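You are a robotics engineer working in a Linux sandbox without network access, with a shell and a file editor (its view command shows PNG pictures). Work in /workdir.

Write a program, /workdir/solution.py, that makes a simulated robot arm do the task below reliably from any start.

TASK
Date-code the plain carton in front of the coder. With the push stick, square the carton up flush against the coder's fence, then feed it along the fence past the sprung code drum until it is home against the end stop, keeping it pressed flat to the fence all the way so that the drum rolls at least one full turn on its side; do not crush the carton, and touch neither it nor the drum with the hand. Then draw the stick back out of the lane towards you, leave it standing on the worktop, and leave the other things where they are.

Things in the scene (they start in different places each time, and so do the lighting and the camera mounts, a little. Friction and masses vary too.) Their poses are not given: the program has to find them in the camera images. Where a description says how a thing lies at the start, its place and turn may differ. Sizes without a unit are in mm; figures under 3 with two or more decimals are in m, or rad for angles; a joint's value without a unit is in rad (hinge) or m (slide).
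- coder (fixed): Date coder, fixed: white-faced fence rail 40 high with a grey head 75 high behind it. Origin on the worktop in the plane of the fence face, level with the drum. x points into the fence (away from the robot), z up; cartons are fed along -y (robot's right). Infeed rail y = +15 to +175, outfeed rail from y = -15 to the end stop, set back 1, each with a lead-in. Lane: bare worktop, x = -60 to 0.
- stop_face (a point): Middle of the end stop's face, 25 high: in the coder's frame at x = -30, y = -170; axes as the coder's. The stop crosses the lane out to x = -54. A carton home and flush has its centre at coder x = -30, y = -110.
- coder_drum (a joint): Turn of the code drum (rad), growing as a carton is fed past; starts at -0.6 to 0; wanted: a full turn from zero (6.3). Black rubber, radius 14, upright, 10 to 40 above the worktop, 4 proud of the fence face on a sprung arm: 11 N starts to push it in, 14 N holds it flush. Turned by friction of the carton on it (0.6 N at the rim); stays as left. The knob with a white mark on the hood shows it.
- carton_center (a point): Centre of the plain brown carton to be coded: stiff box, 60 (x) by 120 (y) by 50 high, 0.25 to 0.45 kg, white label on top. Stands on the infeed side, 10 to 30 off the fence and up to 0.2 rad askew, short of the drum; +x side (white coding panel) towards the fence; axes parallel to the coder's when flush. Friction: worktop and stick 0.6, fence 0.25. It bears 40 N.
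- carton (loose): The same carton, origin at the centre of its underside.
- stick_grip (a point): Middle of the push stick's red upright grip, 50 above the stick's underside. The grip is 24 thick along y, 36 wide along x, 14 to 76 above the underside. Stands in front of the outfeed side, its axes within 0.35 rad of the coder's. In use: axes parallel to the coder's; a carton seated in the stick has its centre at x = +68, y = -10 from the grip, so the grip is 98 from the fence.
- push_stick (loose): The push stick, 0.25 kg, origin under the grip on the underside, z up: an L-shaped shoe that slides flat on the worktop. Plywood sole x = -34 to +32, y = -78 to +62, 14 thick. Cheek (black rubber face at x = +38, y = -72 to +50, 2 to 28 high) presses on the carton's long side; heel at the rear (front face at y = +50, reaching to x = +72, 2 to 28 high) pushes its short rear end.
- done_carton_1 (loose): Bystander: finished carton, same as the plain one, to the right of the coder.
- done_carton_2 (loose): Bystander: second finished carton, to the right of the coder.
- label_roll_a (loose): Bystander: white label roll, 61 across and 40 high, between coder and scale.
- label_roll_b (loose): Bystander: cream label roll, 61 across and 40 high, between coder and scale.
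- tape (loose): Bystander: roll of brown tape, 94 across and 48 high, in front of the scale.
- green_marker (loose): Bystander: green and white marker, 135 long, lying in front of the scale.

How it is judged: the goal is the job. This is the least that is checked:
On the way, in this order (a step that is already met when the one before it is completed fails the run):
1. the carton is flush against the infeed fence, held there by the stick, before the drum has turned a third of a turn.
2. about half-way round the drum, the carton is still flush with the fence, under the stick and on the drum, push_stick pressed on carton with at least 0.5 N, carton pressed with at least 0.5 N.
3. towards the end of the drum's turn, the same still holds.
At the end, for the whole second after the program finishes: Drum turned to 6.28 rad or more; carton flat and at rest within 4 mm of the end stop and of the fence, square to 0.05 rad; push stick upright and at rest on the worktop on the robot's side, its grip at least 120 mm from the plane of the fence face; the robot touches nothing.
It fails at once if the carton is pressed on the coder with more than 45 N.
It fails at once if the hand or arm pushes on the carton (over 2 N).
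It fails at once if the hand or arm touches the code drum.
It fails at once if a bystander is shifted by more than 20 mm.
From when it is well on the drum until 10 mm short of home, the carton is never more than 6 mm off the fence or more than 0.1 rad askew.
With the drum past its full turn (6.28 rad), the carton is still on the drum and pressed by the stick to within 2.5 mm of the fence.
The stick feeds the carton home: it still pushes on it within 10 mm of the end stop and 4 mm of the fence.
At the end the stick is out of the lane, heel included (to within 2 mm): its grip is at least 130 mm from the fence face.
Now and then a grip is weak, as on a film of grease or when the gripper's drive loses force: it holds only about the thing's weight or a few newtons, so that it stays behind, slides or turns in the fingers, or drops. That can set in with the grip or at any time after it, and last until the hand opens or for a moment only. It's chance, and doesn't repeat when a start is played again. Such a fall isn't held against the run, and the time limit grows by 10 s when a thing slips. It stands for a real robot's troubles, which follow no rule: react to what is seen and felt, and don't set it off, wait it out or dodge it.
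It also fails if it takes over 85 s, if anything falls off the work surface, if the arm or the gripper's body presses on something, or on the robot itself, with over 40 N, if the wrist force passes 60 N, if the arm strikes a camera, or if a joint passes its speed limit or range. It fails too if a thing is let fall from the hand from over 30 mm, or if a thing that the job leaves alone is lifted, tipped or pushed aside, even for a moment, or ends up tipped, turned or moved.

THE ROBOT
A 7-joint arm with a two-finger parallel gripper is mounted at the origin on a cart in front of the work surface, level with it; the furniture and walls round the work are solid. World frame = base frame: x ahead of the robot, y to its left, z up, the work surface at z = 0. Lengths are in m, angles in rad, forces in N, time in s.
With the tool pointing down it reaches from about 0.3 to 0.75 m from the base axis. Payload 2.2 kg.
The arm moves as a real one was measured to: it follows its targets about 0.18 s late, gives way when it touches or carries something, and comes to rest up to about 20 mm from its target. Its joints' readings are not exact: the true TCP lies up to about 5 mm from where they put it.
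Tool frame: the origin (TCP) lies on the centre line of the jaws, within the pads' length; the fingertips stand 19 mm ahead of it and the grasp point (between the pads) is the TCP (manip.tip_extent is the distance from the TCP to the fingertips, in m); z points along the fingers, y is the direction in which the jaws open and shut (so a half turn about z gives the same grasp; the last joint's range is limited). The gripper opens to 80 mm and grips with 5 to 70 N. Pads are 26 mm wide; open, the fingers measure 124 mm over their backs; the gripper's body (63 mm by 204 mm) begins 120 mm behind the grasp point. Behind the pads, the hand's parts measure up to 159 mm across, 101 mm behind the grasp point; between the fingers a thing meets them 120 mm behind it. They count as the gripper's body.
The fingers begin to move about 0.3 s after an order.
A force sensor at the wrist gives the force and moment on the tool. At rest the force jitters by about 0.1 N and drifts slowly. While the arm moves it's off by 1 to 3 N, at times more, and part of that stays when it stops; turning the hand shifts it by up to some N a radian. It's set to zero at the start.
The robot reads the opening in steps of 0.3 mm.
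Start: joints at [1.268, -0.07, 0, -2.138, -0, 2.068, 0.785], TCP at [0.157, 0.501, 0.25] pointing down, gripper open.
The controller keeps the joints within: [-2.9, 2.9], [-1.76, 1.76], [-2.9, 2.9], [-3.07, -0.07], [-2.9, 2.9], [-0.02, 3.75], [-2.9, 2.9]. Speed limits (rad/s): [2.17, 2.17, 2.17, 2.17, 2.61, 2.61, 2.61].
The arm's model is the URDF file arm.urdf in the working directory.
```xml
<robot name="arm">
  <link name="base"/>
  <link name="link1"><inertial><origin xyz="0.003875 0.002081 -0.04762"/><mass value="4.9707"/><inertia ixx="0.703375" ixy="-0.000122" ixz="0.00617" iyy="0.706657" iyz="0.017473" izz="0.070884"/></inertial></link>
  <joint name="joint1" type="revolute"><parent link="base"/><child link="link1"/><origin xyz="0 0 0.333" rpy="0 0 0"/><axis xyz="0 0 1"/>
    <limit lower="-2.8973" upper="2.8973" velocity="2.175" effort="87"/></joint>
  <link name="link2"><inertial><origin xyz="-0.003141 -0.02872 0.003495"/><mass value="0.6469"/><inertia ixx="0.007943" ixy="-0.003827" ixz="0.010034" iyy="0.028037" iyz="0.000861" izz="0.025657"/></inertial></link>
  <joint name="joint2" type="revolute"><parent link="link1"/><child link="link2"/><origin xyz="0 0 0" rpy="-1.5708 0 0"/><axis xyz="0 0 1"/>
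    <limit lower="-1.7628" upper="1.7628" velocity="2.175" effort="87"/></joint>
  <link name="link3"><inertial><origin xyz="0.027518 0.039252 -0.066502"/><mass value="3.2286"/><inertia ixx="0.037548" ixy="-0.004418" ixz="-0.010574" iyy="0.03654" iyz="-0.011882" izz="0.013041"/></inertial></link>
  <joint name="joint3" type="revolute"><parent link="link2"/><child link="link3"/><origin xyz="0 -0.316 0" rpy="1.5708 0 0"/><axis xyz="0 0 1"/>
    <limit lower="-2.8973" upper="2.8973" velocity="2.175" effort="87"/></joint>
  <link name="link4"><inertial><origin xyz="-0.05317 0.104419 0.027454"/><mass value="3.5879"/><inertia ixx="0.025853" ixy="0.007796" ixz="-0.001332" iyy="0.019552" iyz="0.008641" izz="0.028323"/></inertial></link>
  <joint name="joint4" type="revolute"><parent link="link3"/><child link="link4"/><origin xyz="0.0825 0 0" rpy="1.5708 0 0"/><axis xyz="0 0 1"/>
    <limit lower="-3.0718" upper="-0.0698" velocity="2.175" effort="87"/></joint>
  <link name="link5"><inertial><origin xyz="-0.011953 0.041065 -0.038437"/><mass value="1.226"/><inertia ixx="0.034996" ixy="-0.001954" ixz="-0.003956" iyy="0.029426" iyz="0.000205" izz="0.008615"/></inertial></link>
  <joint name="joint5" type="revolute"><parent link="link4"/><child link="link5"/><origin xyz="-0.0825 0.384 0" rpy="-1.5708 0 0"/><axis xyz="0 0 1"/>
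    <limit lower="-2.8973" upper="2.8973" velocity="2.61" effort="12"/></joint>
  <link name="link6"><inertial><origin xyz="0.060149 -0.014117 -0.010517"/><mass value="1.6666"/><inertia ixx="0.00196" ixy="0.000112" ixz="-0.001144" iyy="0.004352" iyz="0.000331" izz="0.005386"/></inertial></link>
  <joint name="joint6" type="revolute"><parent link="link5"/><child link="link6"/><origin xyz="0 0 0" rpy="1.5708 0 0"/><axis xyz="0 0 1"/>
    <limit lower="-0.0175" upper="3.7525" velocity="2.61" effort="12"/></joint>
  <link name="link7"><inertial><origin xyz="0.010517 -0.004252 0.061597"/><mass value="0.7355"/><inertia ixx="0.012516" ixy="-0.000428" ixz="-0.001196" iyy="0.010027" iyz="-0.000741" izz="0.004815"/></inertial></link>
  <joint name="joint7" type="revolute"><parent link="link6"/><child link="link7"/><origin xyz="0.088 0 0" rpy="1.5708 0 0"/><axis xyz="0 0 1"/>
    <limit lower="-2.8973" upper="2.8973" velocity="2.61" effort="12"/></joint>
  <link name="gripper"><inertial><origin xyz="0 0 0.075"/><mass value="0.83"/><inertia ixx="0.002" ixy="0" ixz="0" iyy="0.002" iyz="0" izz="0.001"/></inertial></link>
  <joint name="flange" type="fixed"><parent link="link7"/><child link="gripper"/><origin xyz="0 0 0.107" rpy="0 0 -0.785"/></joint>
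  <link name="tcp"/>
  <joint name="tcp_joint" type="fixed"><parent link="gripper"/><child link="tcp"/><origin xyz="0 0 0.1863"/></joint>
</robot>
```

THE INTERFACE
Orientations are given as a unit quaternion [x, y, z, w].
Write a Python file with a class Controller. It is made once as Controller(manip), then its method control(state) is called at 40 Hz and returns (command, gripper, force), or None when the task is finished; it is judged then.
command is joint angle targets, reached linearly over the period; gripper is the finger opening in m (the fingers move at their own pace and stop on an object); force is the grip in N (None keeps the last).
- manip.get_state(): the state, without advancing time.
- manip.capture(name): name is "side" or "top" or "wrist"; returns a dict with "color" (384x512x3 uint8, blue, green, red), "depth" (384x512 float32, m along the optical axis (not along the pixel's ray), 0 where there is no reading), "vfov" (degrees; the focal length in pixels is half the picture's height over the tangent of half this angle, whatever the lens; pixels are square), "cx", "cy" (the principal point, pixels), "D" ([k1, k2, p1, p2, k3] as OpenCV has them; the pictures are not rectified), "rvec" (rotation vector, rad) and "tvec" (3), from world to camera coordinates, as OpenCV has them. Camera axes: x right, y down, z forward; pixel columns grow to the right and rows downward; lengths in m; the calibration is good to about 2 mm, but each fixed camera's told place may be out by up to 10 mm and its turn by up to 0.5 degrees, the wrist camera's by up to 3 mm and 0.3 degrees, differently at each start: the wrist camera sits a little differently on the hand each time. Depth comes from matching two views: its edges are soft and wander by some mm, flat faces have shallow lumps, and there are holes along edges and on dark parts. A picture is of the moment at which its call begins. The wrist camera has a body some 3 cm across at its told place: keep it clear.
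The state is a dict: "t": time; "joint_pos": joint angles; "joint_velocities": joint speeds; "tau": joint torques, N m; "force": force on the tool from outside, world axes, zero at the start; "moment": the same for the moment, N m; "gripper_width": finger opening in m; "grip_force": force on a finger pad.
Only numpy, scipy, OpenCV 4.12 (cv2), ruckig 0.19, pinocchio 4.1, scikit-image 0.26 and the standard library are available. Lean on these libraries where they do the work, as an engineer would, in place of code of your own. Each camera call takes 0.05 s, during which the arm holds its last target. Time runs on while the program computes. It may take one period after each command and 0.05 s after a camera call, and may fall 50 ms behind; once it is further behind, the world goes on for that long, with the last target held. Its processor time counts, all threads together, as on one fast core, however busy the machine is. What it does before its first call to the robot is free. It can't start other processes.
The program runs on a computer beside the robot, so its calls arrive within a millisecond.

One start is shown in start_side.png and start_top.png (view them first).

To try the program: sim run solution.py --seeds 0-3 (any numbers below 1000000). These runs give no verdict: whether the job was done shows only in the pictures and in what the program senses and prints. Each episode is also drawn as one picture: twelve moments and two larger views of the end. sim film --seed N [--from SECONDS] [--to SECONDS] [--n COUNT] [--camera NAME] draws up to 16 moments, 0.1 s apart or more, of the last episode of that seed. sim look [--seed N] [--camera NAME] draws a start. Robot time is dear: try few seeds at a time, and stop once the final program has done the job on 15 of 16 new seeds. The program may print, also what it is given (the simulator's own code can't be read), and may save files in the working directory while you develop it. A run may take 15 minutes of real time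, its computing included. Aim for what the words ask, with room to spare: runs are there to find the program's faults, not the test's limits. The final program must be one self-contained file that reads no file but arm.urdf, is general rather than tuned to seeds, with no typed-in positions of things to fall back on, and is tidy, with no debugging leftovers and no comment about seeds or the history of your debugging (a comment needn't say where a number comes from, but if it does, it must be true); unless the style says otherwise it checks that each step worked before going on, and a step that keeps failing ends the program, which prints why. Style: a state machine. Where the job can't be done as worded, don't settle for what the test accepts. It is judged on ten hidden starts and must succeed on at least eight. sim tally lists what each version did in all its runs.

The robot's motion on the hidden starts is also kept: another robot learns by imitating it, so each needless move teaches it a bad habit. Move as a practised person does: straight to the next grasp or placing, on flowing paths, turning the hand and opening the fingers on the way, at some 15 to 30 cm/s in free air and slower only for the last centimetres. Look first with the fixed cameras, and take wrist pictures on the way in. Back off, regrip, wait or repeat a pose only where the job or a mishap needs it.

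View /workdir/start_side.png

View /workdir/start_top.png

```bash
cd /workdir; ls -la; sim --help; sim run --help; sim look --help; sim film --help; nproc; python3 -V
```

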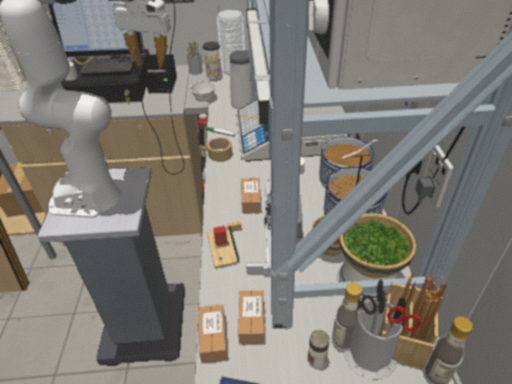

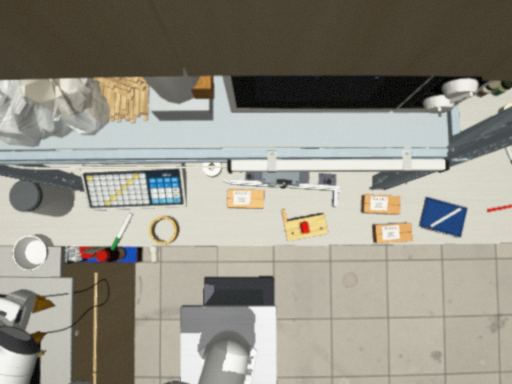

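```text
total 604
drwxr-xr-x  3 agent agent   4096 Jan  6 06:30 .
drwxr-xr-x 23 root  root    4096 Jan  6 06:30 ..
-rw-r--r--  1 agent agent   3568 Jan  1  1970 arm.urdf
drwxr-xr-x  2 agent agent   4096 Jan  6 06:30 pics
-rw-r--r--  1 agent agent 306330 Jan  1  1970 start_side.png
-rw-r--r--  1 agent agent 293686 Jan  1  1970 start_top.png
usage: sim [-h] {run,look,film,tally} ...

positional arguments:
  {run,look,film,tally}

options:
  -h, --help            show this help message and exit
usage: sim run [-h] [--seeds SEEDS] [--film] program

positional arguments:
  program

options:
  -h, --help     show this help message and exit
  --seeds SEEDS
  --film
usage: sim look [-h] [--seed SEED] [--camera CAMERA]

options:
  -h, --help       show this help message and exit
  --seed SEED
  --camera CAMERA
usage: sim film [-h] [--seed SEED] [--from START] [--to STOP] [--n N]
                [--camera CAMERA]

options:
  -h, --help       show this help message and exit
  --seed SEED
  --from START
  --to STOP
  --n N
  --camera CAMERA
4
Python 3.13.15
```

```bash
cd /workdir; mkdir -p d; cat > probe.py <<'E'
import numpy as np, pickle, glob
class Controller:
    def __init__(s,m):
        s.m=m
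        d={n:m.capture(n) for n in ('side','top','wrist')}
        d['state']=m.get_state()
        n=len(glob.glob('d/p*.pkl'))
        pickle.dump(d,open(f'd/p{n}.pkl','wb'))
        print(n,d['state'],dir(m),m.tip_extent)
        for k in ('side','top','wrist'): print(k,{a:b for a,b in d[k].items() if a not in('color','depth')})
    def control(s,st): return None
E
sim run probe.py --seeds 0-3; ls d pics
```

```text
seed 0: ran (1.45 s)
  peaks (forces smoothed over 0.04 s; joint_speed as a share of its limit): {'wrist_N': 0.04, 'joint_speed': 0.0}
  printed:
    3 {'t': 0.15, 'joint_pos': array([ 1.26799753e+00, -6.32521207e-02, -1.12201771e-06, -2.13760043e+00,
           -6.14206078e-07,  2.06803806e+00,  7.85000789e-01]), 'joint_velocities': array([-2.08786939e-03, -1.22298001e-03,  8.98200621e-05, -1.17519955e-03,
            4.75653963e-04, -9.11556322e-04,  1.26492465e-03]), 'tau': array([-1.61777045e-02, -2.89848320e+01, -4.22405244e-02,  2.32300289e+01,
            5.75678432e-01,  2.62088924e+00, -5.05682608e-02]), 'force': array([ 0.01065124,  0.0589763 , -0.04619998]), 'moment': array([-0.00532386, -0.01388932,  0.00502692]), 'grip_force': 0.0, 'gripper_width': 0.080352} ['PlanningError', '__class__', '__delattr__', '__dict__', '__dir__', '__doc__', '__eq__', '__format__', '__ge__', '__getattribute__', '__getstate__', '__gt__', '__hash__', '__init__', '__init_subclass__', '__le__', '__lt__', '__module__', '__ne__', '__new__', '__reduce__', '__reduce_ex__', '__repr__', '__setattr__', '__sizeof__', '__str__', '__subclasshook__', '__weakref__', 'capture', 'get_state', 'tip_extent'] 0.019
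    side {'vfov': 49.14390415960733, 'cx': 261.2302382614219, 'cy': 194.65297435930546, 'D': array([0.04781884, 0.        , 0.        , 0.        , 0.        ]), 'rvec': array([ 2.29347346, -0.121481  ,  0.02569331]), 'tvec': array([-0.53568465,  0.02281434,  1.39445617])}
    top {'vfov': 48.97807845747356, 'cx': 258.16380492164944, 'cy': 190.341206914158, 'D': array([-0.06661315,  0.        ,  0.        ,  0.        ,  0.        ]), 'rvec': array([ 2.17395497, -2.17419258,  0.1034102 ]), 'tvec': array([-0.07669265,  0.55718774,  1.35728898])}
    wrist {'vfov': 69.13018616067141, 'cx': 256.36290845523337, 'cy': 188.50222430303475, 'D': array([-0.06392295,  0.        ,  0.        ,  0.        ,  0.        ]), 'rvec': array([-2.84584073,  0.43475025,  0.05735309]), 'tvec': array([-0.00081743,  0.47292434,  0.55482223])}
seed 1: ran (1.45 s)
  peaks (forces smoothed over 0.04 s; joint_speed as a share of its limit): {'wrist_N': 0.04, 'joint_speed': 0.0}
  printed:
    1 {'t': 0.15, 'joint_pos': array([ 1.26799842e+00, -6.32538238e-02, -1.32544112e-06, -2.13760101e+00,
           -7.75773657e-07,  2.06803676e+00,  7.85001736e-01]), 'joint_velocities': array([-0.00112684, -0.00024598,  0.00064557,  0.00205762, -0.00146318,
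            0.00267294,  0.00030765]), 'tau': array([ 1.78444614e-02, -2.89456190e+01, -4.90375892e-02,  2.32978693e+01,
            5.62207401e-01,  2.57173140e+00, -8.26741390e-02]), 'force': array([0.03471447, 0.0119501 , 0.01845115]), 'moment': array([-0.00657384,  0.00349403, -0.00568392]), 'grip_force': 0.0, 'gripper_width': 0.080352} ['PlanningError', '__class__', '__delattr__', '__dict__', '__dir__', '__doc__', '__eq__', '__format__', '__ge__', '__getattribute__', '__getstate__', '__gt__', '__hash__', '__init__', '__init_subclass__', '__le__', '__lt__', '__module__', '__ne__', '__new__', '__reduce__', '__reduce_ex__', '__repr__', '__setattr__', '__sizeof__', '__str__', '__subclasshook__', '__weakref__', 'capture', 'get_state', 'tip_extent'] 0.019
    side {'vfov': 49.14390415960733, 'cx': 261.2302382614219, 'cy': 194.65297435930546, 'D': array([0.04781884, 0.        , 0.        , 0.        , 0.        ]), 'rvec': array([ 2.32749546, -0.09228133,  0.02605551]), 'tvec': array([-0.54103757, -0.01363546,  1.41077876])}
    top {'vfov': 48.97807845747356, 'cx': 258.16380492164944, 'cy': 190.341206914158, 'D': array([-0.06661315,  0.        ,  0.        ,  0.        ,  0.        ]), 'rvec': array([ 2.16631264, -2.20797404,  0.0798794 ]), 'tvec': array([-0.07921597,  0.52071767,  1.36263324])}
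    wrist {'vfov': 69.13018616067141, 'cx': 256.36290845523337, 'cy': 188.50222430303475, 'D': array([-0.06392295,  0.        ,  0.        ,  0.        ,  0.        ]), 'rvec': array([-2.84584073,  0.43475025,  0.05735309]), 'tvec': array([-0.00081438,  0.4729244 ,  0.55482323])}
seed 2: ran (1.45 s)
  peaks (forces smoothed over 0.04 s; joint_speed as a share of its limit): {'wrist_N': 0.04, 'joint_speed': 0.0}
  printed:
    2 {'t': 0.15, 'joint_pos': array([ 1.26799905e+00, -6.32537114e-02, -1.89183068e-06, -2.13760172e+00,
           -8.52809213e-08,  2.06803784e+00,  7.84998784e-01]), 'joint_velocities': array([-0.0003129 ,  0.00042896,  0.00087366,  0.00043491, -0.00015385,
           -0.00052074,  0.00055892]), 'tau': array([ 1.19212605e-02, -2.89791262e+01, -7.23447277e-02,  2.32603877e+01,
            5.72492504e-01,  2.57282009e+00, -3.90648760e-02]), 'force': array([-0.06925406, -0.01804032,  0.00502205]), 'moment': array([0.00318267, 0.0053006 , 0.00284169]), 'grip_force': 0.0, 'gripper_width': 0.080352} ['PlanningError', '__class__', '__delattr__', '__dict__', '__dir__', '__doc__', '__eq__', '__format__', '__ge__', '__getattribute__', '__getstate__', '__gt__', '__hash__', '__init__', '__init_subclass__', '__le__', '__lt__', '__module__', '__ne__', '__new__', '__reduce__', '__reduce_ex__', '__repr__', '__setattr__', '__sizeof__', '__str__', '__subclasshook__', '__weakref__', 'capture', 'get_state', 'tip_extent'] 0.019
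    side {'vfov': 49.14390415960733, 'cx': 261.2302382614219, 'cy': 194.65297435930546, 'D': array([0.04781884, 0.        , 0.        , 0.        , 0.        ]), 'rvec': array([ 2.2845722 , -0.10436002,  0.03390959]), 'tvec': array([-0.55962449,  0.04619018,  1.40403112])}
    top {'vfov': 48.97807845747356, 'cx': 258.16380492164944, 'cy': 190.341206914158, 'D': array([-0.06661315,  0.        ,  0.        ,  0.        ,  0.        ]), 'rvec': array([ 2.13832301, -2.20408899,  0.09502862]), 'tvec': array([-0.07159073,  0.54541791,  1.38524731])}
    wrist {'vfov': 69.13018616067141, 'cx': 256.36290845523337, 'cy': 188.50222430303475, 'D': array([-0.06392295,  0.        ,  0.        ,  0.        ,  0.        ]), 'rvec': array([-2.84584073,  0.43475025,  0.05735309]), 'tvec': array([-0.00081085,  0.47292163,  0.55482365])}
seed 3: ran (1.45 s)
  peaks (forces smoothed over 0.04 s; joint_speed as a share of its limit): {'wrist_N': 0.04, 'joint_speed': 0.0}
  printed:
    0 {'t': 0.15, 'joint_pos': array([ 1.26800114e+00, -6.32533492e-02, -1.96923412e-07, -2.13760112e+00,
           -1.02624239e-06,  2.06803679e+00,  7.84999482e-01]), 'joint_velocities': array([-0.00013418, -0.00049455,  0.00218552,  0.00131976, -0.00075409,
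           -0.00066042,  0.00012441]), 'tau': array([ 4.61111365e-03, -2.90164219e+01, -8.65727205e-02,  2.32403105e+01,
            5.97184023e-01,  2.60513214e+00, -4.62740676e-02]), 'force': array([-0.01856572, -0.05737696, -0.05654554]), 'moment': array([-0.00917882,  0.00390335,  0.00134047]), 'grip_force': 0.0, 'gripper_width': 0.080352} ['PlanningError', '__class__', '__delattr__', '__dict__', '__dir__', '__doc__', '__eq__', '__format__', '__ge__', '__getattribute__', '__getstate__', '__gt__', '__hash__', '__init__', '__init_subclass__', '__le__', '__lt__', '__module__', '__ne__', '__new__', '__reduce__', '__reduce_ex__', '__repr__', '__setattr__', '__sizeof__', '__str__', '__subclasshook__', '__weakref__', 'capture', 'get_state', 'tip_extent'] 0.019
    side {'vfov': 49.14390415960733, 'cx': 261.2302382614219, 'cy': 194.65297435930546, 'D': array([0.04781884, 0.        , 0.        , 0.        , 0.        ]), 'rvec': array([ 2.30649609, -0.07769426,  0.06618985]), 'tvec': array([-0.55694959, -0.00301417,  1.39650769])}
    top {'vfov': 48.97807845747356, 'cx': 258.16380492164944, 'cy': 190.341206914158, 'D': array([-0.06661315,  0.        ,  0.        ,  0.        ,  0.        ]), 'rvec': array([ 2.16808815, -2.19509493,  0.08363755]), 'tvec': array([-0.08668855,  0.53695935,  1.38607884])}
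    wrist {'vfov': 69.13018616067141, 'cx': 256.36290845523337, 'cy': 188.50222430303475, 'D': array([-0.06392295,  0.        ,  0.        ,  0.        ,  0.        ]), 'rvec': array([-2.84584073,  0.43475025,  0.05735309]), 'tvec': array([-0.00081555,  0.47292421,  0.5548228 ])}
4 run
d:
p0.pkl
p1.pkl
p2.pkl
p3.pkl

pics:
```

```bash
cd /workdir; cat > u.py <<'E'
import numpy as np, cv2, pickle
def K(c):
    f=192/np.tan(np.radians(c['vfov'])/2); return np.array([[f,0,c['cx']],[0,f,c['cy']],[0,0,1]])
def cloud(c):
    u,v=np.meshgrid(np.arange(512.),np.arange(384.))
    n=cv2.undistortPoints(np.stack([u,v],-1).reshape(-1,1,2),K(c),c['D']).reshape(384,512,2)
    p=np.dstack([n,np.ones((384,512))])*c['depth'][...,None]
    R=cv2.Rodrigues(c['rvec'])[0]
    P=(p-c['tvec'])@R; P[c['depth']<=0]=np.nan
    return P
def campos(c):
    R=cv2.Rodrigues(c['rvec'])[0]; return -R.T@c['tvec'],R.T
E
cat > v.py <<'E'
from u import *
import pinocchio as pin
rows=[]
for i in range(4):
    d=pickle.load(open(f'd/p{i}.pkl','rb'))
    a=cv2.resize(d['top']['color'][150:260,200:400],None,fx=4,fy=4,interpolation=cv2.INTER_CUBIC)
    P=cloud(d['top'])
    z=cv2.applyColorMap(np.clip(np.nan_to_num(P[150:260,200:400,2],nan=-1)*2000+30,0,255).astype('u1'),cv2.COLORMAP_TURBO)
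    rows.append(np.hstack([a,cv2.resize(z,None,fx=4,fy=4,interpolation=0)]))
cv2.imwrite('d/a.png',np.vstack(rows))
for k in('side','top','wrist'): print(k,campos(d[k]))
m=pin.buildModelFromUrdf('arm.urdf');D=m.createData();pin.framesForwardKinematics(m,D,d['state']['joint_pos']);T=D.oMf[m.getFrameId('tcp')]
print(T);p,R=campos(d['wrist']);print(T.rotation.T@(p-T.translation),T.rotation.T@R)
cv2.imwrite('d/b.png',np.hstack([cv2.resize(d['wrist']['color'],None,fx=2,fy=2),cv2.resize(d['side']['color'][130:322,150:342],None,fx=4,fy=4,interpolation=cv2.INTER_CUBIC)]))
P=np.vstack([cloud(d[k]).reshape(-1,3) for k in('side','top')]);C=np.vstack([d[k]['color'].reshape(-1,3) for k in('side','top')])
ok=np.isfinite(P[:,0]);P=P[ok];C=C[ok]
im=np.zeros((1000,2000,3),'u1')
s=(abs(P[:,1])<.45)
for p,c in zip(P[s],C[s]): cv2.circle(im,(int(p[0]*1000),int(900-p[2]*1000)),1,c.tolist(),-1)
s=(P[:,0]<.75)&(P[:,0]>.3)
for p,c in zip(P[s],C[s]): 
    if abs(p[1])<.7: cv2.circle(im,(int(1500-p[1]*700),int(900-p[2]*700)),1,c.tolist(),-1)
for x in range(0,1000,100): cv2.line(im,(x,0),(x,1000),(0,80,0)); cv2.line(im,(0,x),(1000,x),(0,80,0))
cv2.imwrite('d/c.png',im)
E
python3 v.py
```

View /workdir/d/a.png

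View /workdir/d/b.png

View /workdir/d/c.png

```text
side (array([ 0.45382243, -1.07640832,  0.93133071]), array([[ 0.99513712, -0.07951131,  0.05813825],
       [-0.09624198, -0.6592558 ,  0.74573405],
       [-0.02096631, -0.74770298, -0.66370224]]))
top (array([ 0.42777009, -0.07483549,  1.4035618 ]), array([[-1.73800028e-04, -9.95615472e-01,  9.35403716e-02],
       [-9.99999038e-01,  4.43080148e-05, -1.38641865e-03],
       [ 1.37619528e-03, -9.35405226e-02, -9.95614522e-01]]))
wrist (array([0.18025245, 0.57416431, 0.41149752]), array([[ 9.54406114e-01, -2.88186463e-01, -7.78301435e-02],
       [-2.98510941e-01, -9.21017300e-01, -2.50236589e-01],
       [ 4.31888897e-04,  2.62060480e-01, -9.65051355e-01]]))
  R =
    0.298188     0.954505  -0.00188821
    0.954486    -0.298194  -0.00602109
 -0.00631021 -6.85963e-06     -0.99998
  p = 0.156445 0.500786 0.246698

[ 0.07609828  0.00084232 -0.16528319] [[-3.34899081e-04 -9.66685798e-01 -2.55965731e-01]
 [ 9.99999849e-01 -4.35508068e-04  3.36374848e-04]
 [-4.36643929e-04 -2.55965580e-01  9.66685798e-01]]
```

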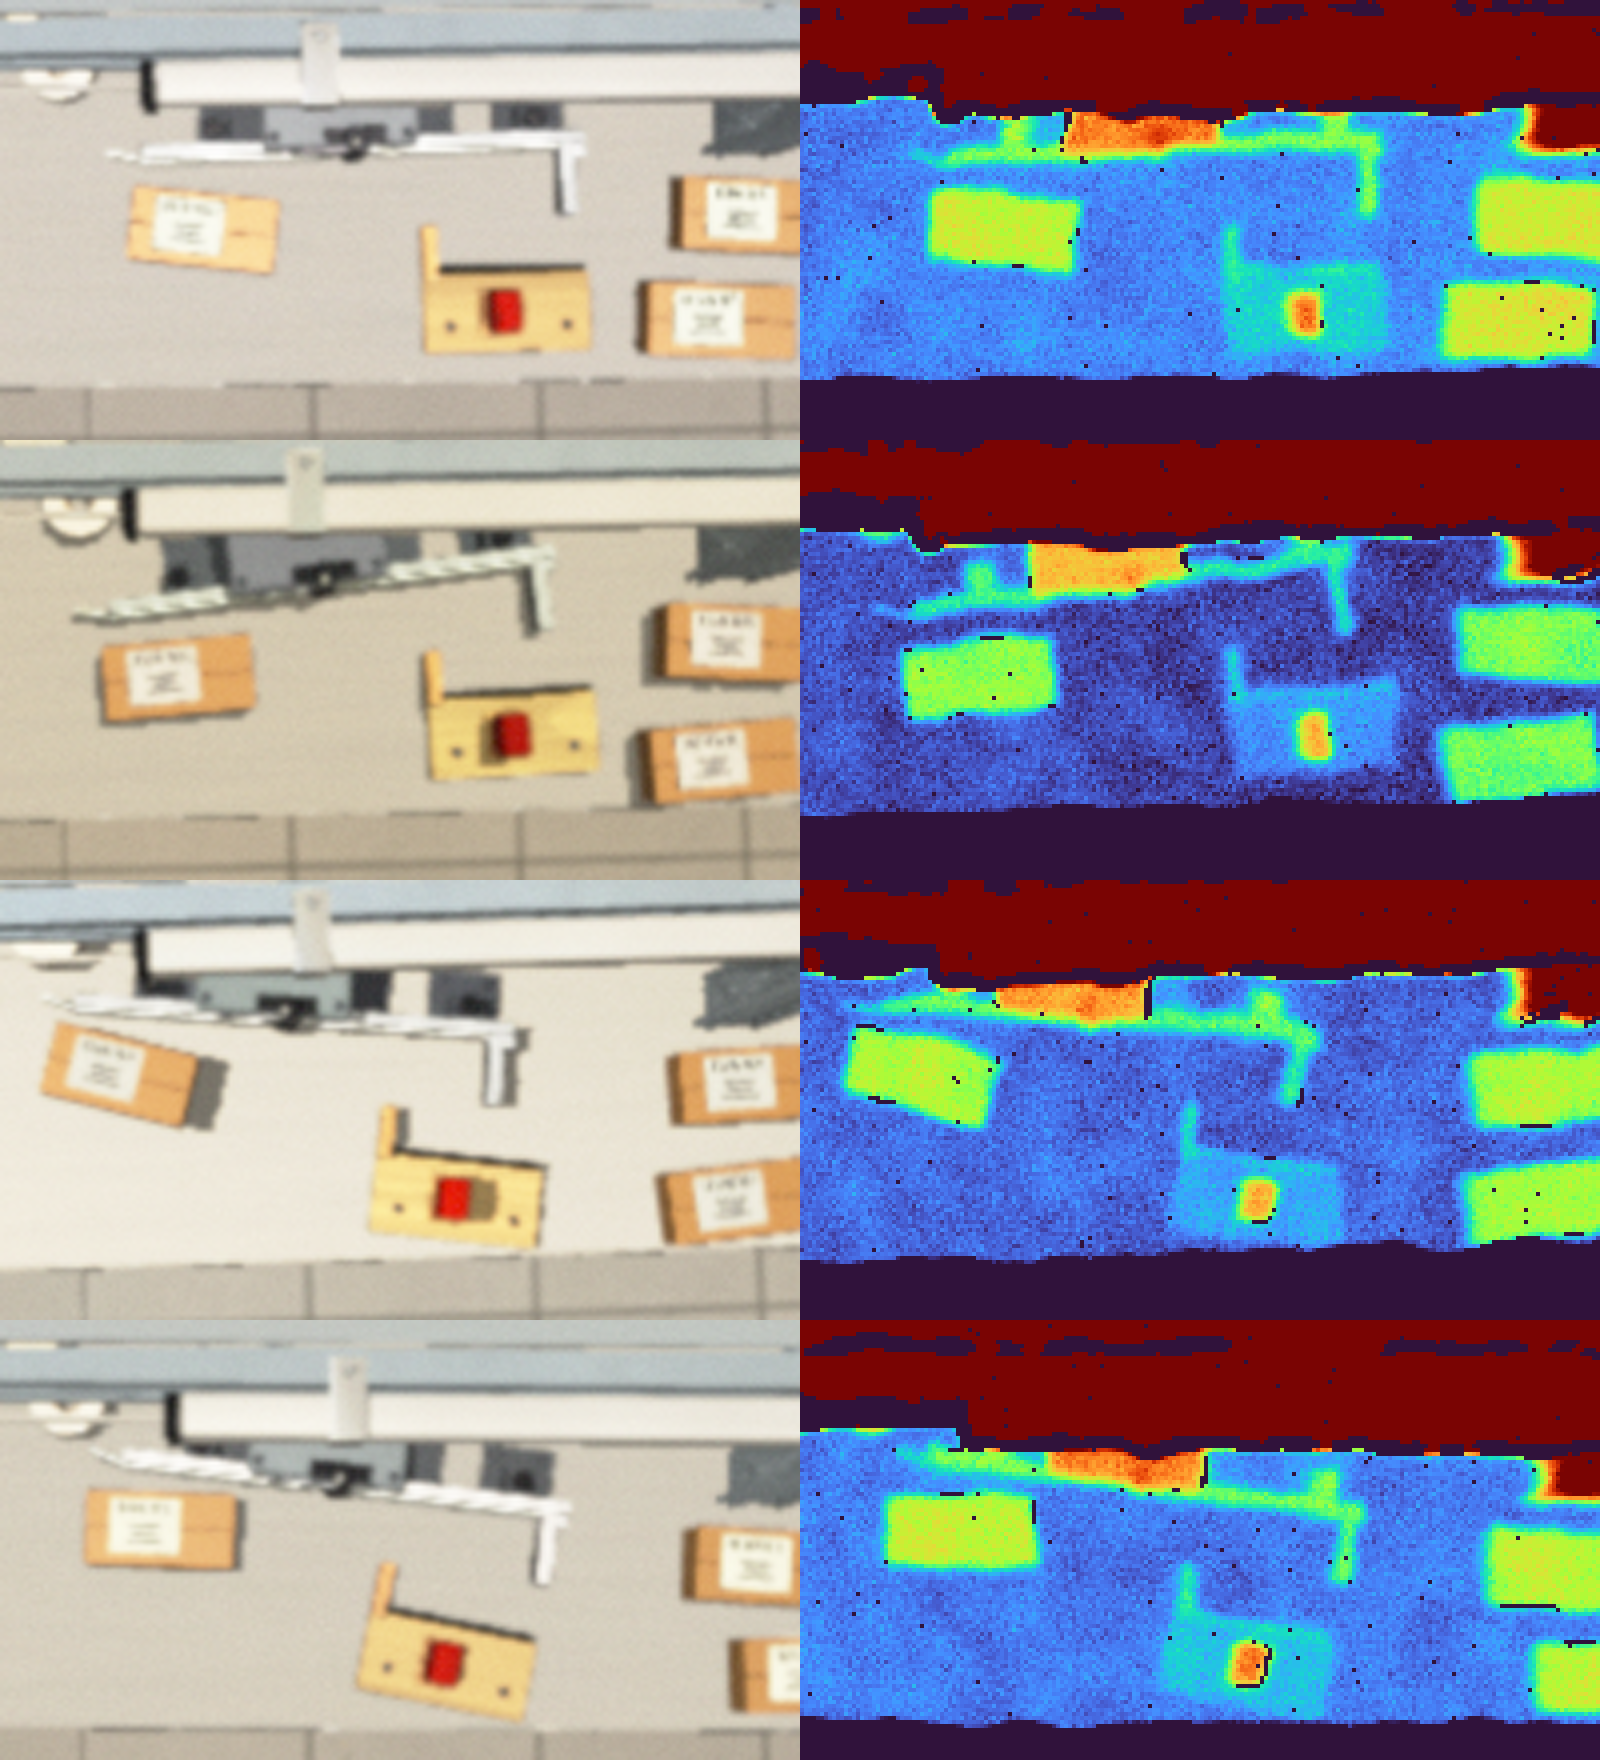

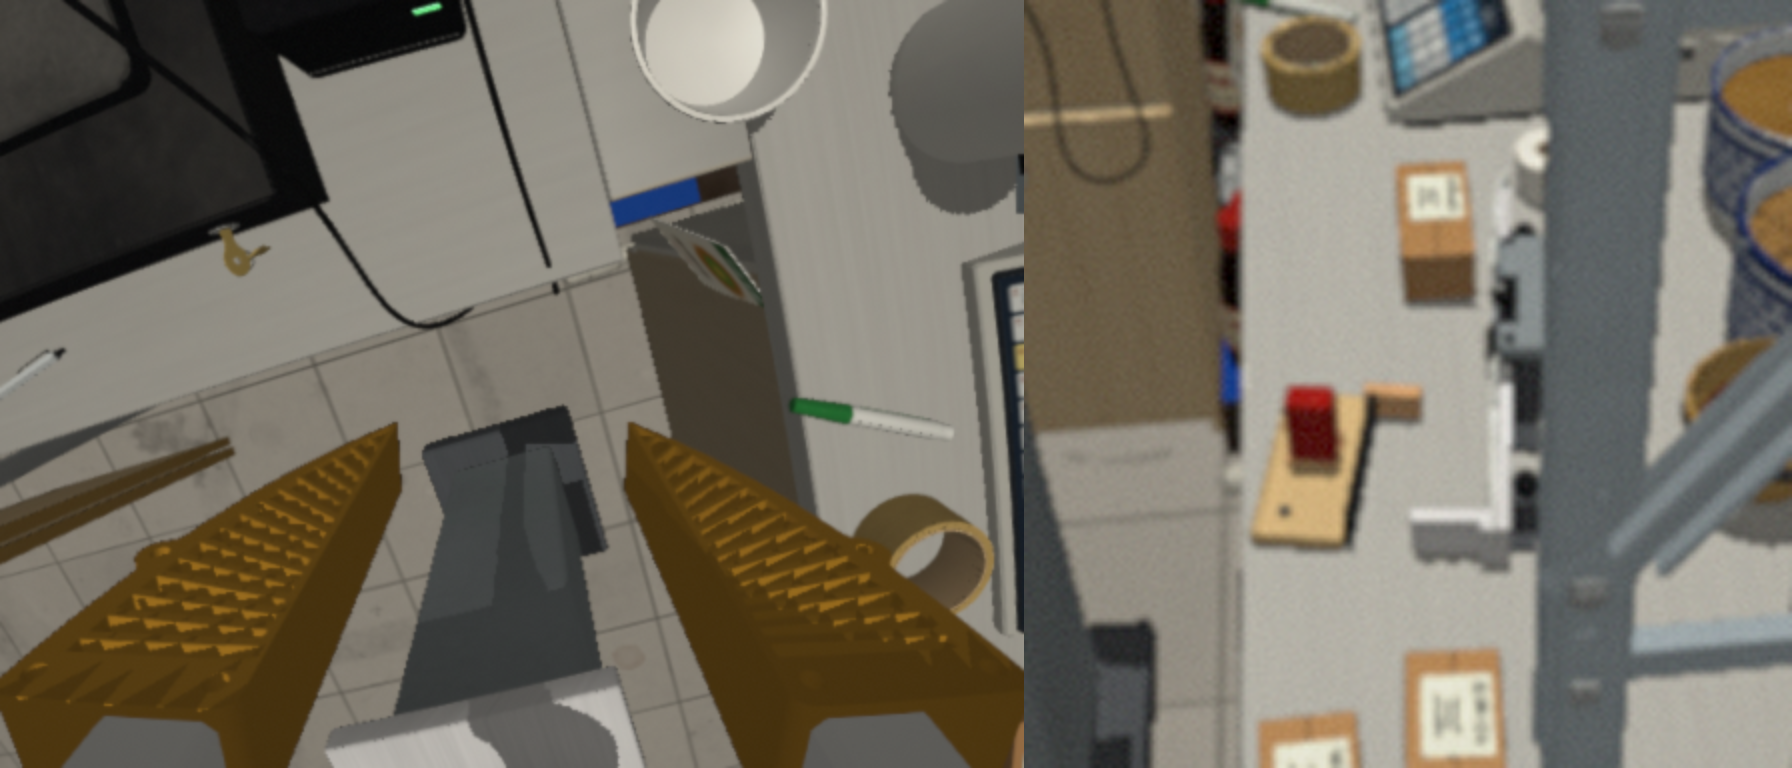

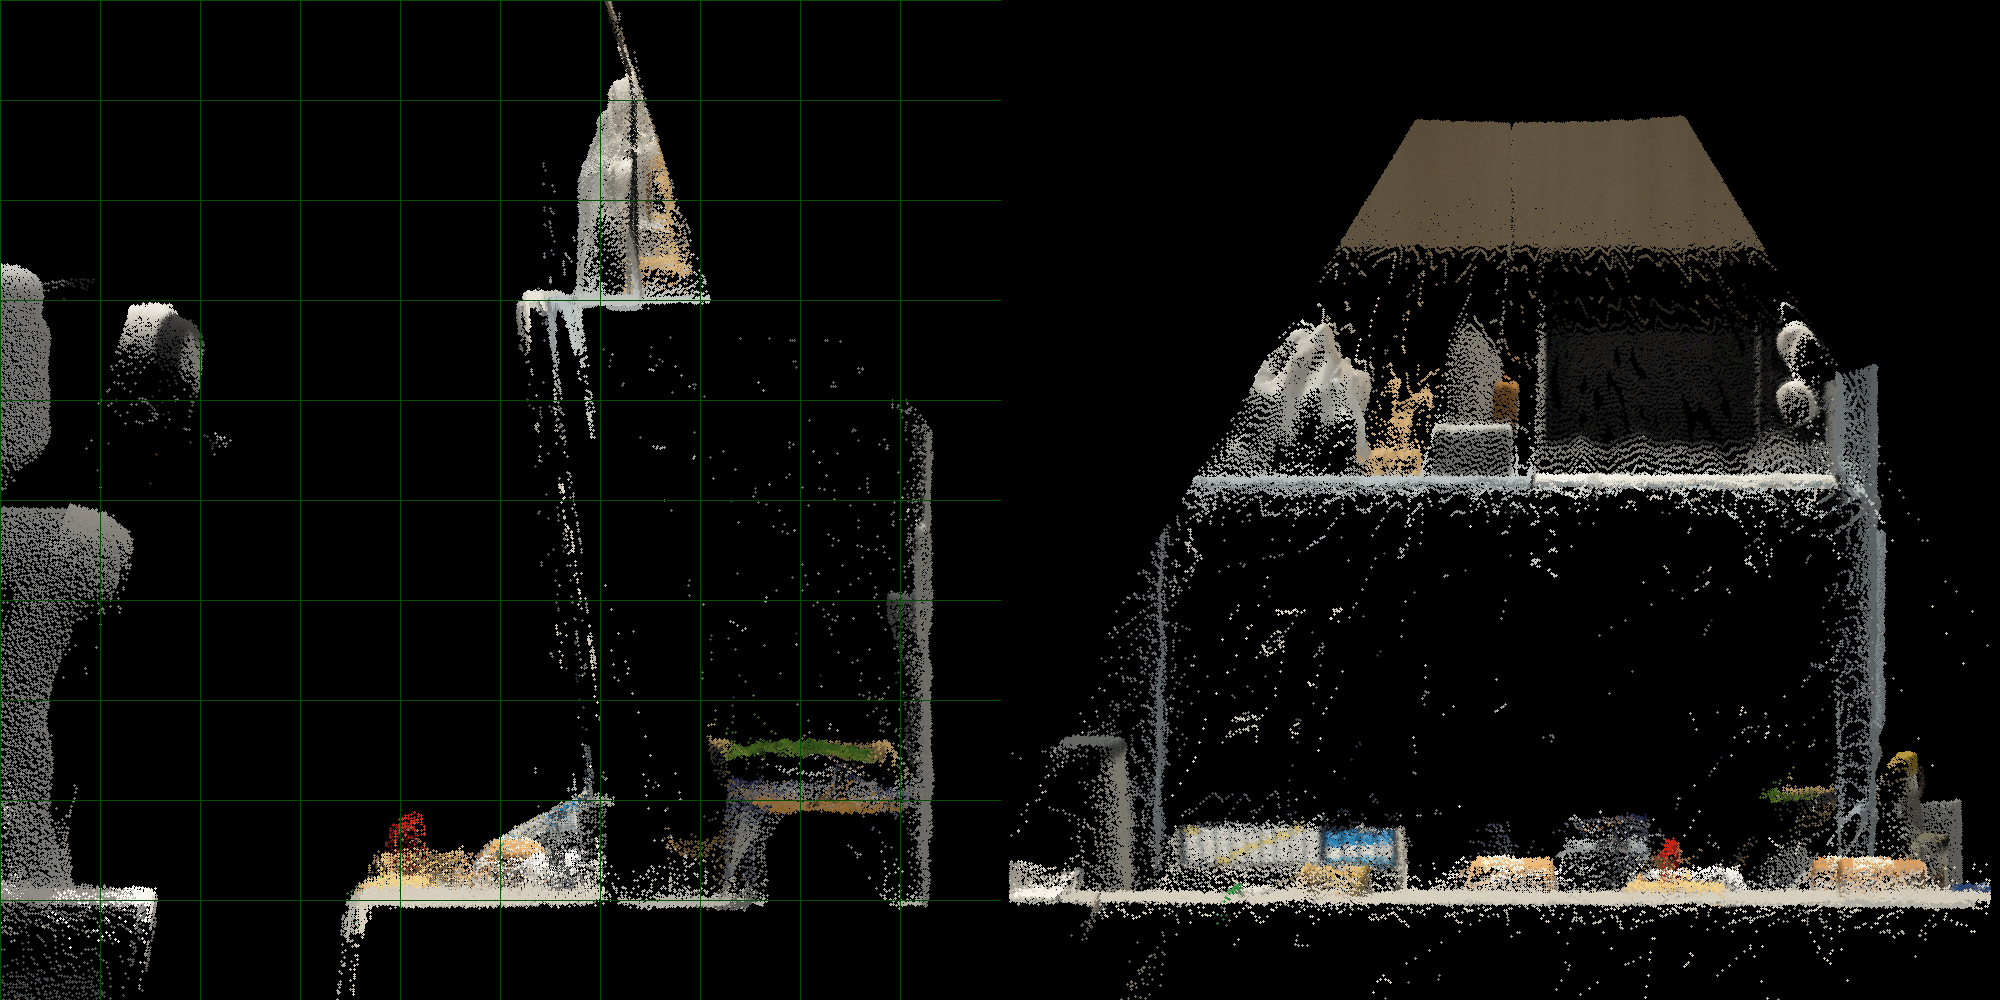

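```bash
cd /workdir; cat > probe2.py <<'E'
import numpy as np, pickle, glob, cv2, pinocchio as pin
exec(open('u.py').read())
class Controller:
    def __init__(s,m):
        s.m=m; s.M=pin.buildModelFromUrdf('arm.urdf'); s.D=s.M.createData(); s.f=s.M.getFrameId('tcp')
        c=m.capture('top'); P=cloud(c); b,g,r=np.moveaxis(c['color'].astype(float),2,0)
        k=(r>2*g)&(r>2*b)&(P[...,2]>.05)&(P[...,2]<.1)&(abs(P[...,1]+.15)<.2)&(P[...,0]<.55)
        s.g=np.median(P[k],0); print(s.g)
        s.q=m.get_state()['joint_pos'].copy(); s.log=[]; s.im=[c]; s.gen=s.run()
    def ik(s,p):
        R=pin.rpy.rpyToMatrix(np.pi,0,p[3]); q=s.q.copy()
        for i in range(5):
            J=pin.computeFrameJacobian(s.M,s.D,q,s.f,pin.LOCAL_WORLD_ALIGNED); T=pin.updateFramePlacement(s.M,s.D,s.f)
            e=np.r_[p[:3]-T.translation,pin.log3(R@T.rotation.T),-q[2]]
            q+=np.linalg.solve(np.vstack([J,np.eye(7)[2]]),e)
        s.q=q; return q
    def run(s):
        x,y,_=s.g
        W=[((.157,.501,.25,1.268),0),((.38,.15,.2,.3),1.8),((x,y+.1,.18,0),1),((x,y,.14,0),1),((x,y,.10,0),.6),((x,y,.10,.2),.6),((x+.05,y+.25,.12,0),1.5),((x+.06,y+.1,.12,0),3),((x+.06,y,.12,0),3),((x,y,.12,0),2)]
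        for (a,_),(b,T) in zip(W,W[1:]):
            a=np.array(a);b=np.array(b)
            for u in np.arange(1,T*40+1)/(T*40):
                yield s.ik(a+(b-a)*(10*u**3-15*u**4+6*u**5))
            for i in range(30): yield s.q
            s.im.append(s.m.capture('wrist'))
        pickle.dump((s.log,s.im),open('d/id.pkl','wb'))
    def control(s,st):
        q=next(s.gen,None)
        if q is None: return None
        s.log.append(dict(st,cmd=q.copy()))
        return q,.08,20
E
sim run probe2.py --seeds 0; python3 - <<'E'
from u import *
log,im=pickle.load(open('d/id.pkl','rb'))
r=[]
for c in im[1:]:
    P=cloud(c); z=cv2.applyColorMap(np.clip(np.nan_to_num(P[...,2],nan=-1)*2000+30,0,255).astype('u1'),cv2.COLORMAP_TURBO)
    r.append(np.hstack([c['color'],z]))
cv2.imwrite('d/a.png',np.vstack([np.hstack([r[0],r[1]]),np.hstack([r[2],r[3]]),np.hstack([r[5],r[6]]),np.hstack([r[7],r[8]])]))
E
python3 -c "import matplotlib"
```

View /workdir/d/a.png

```text
seed 0: ran (23.05 s)
  peaks (forces smoothed over 0.04 s; joint_speed as a share of its limit): {'wrist_N': 2.82, 'joint_speed': 0.67}
  printed:
    [ 0.40862624 -0.2418647   0.07590926]
seed 0 drawn, picture: /workdir/pics/film_5_0.png
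1 run
Traceback (most recent call last):
  File "<string>", line 1, in <module>
    import matplotlib
ModuleNotFoundError: No module named 'matplotlib'
```

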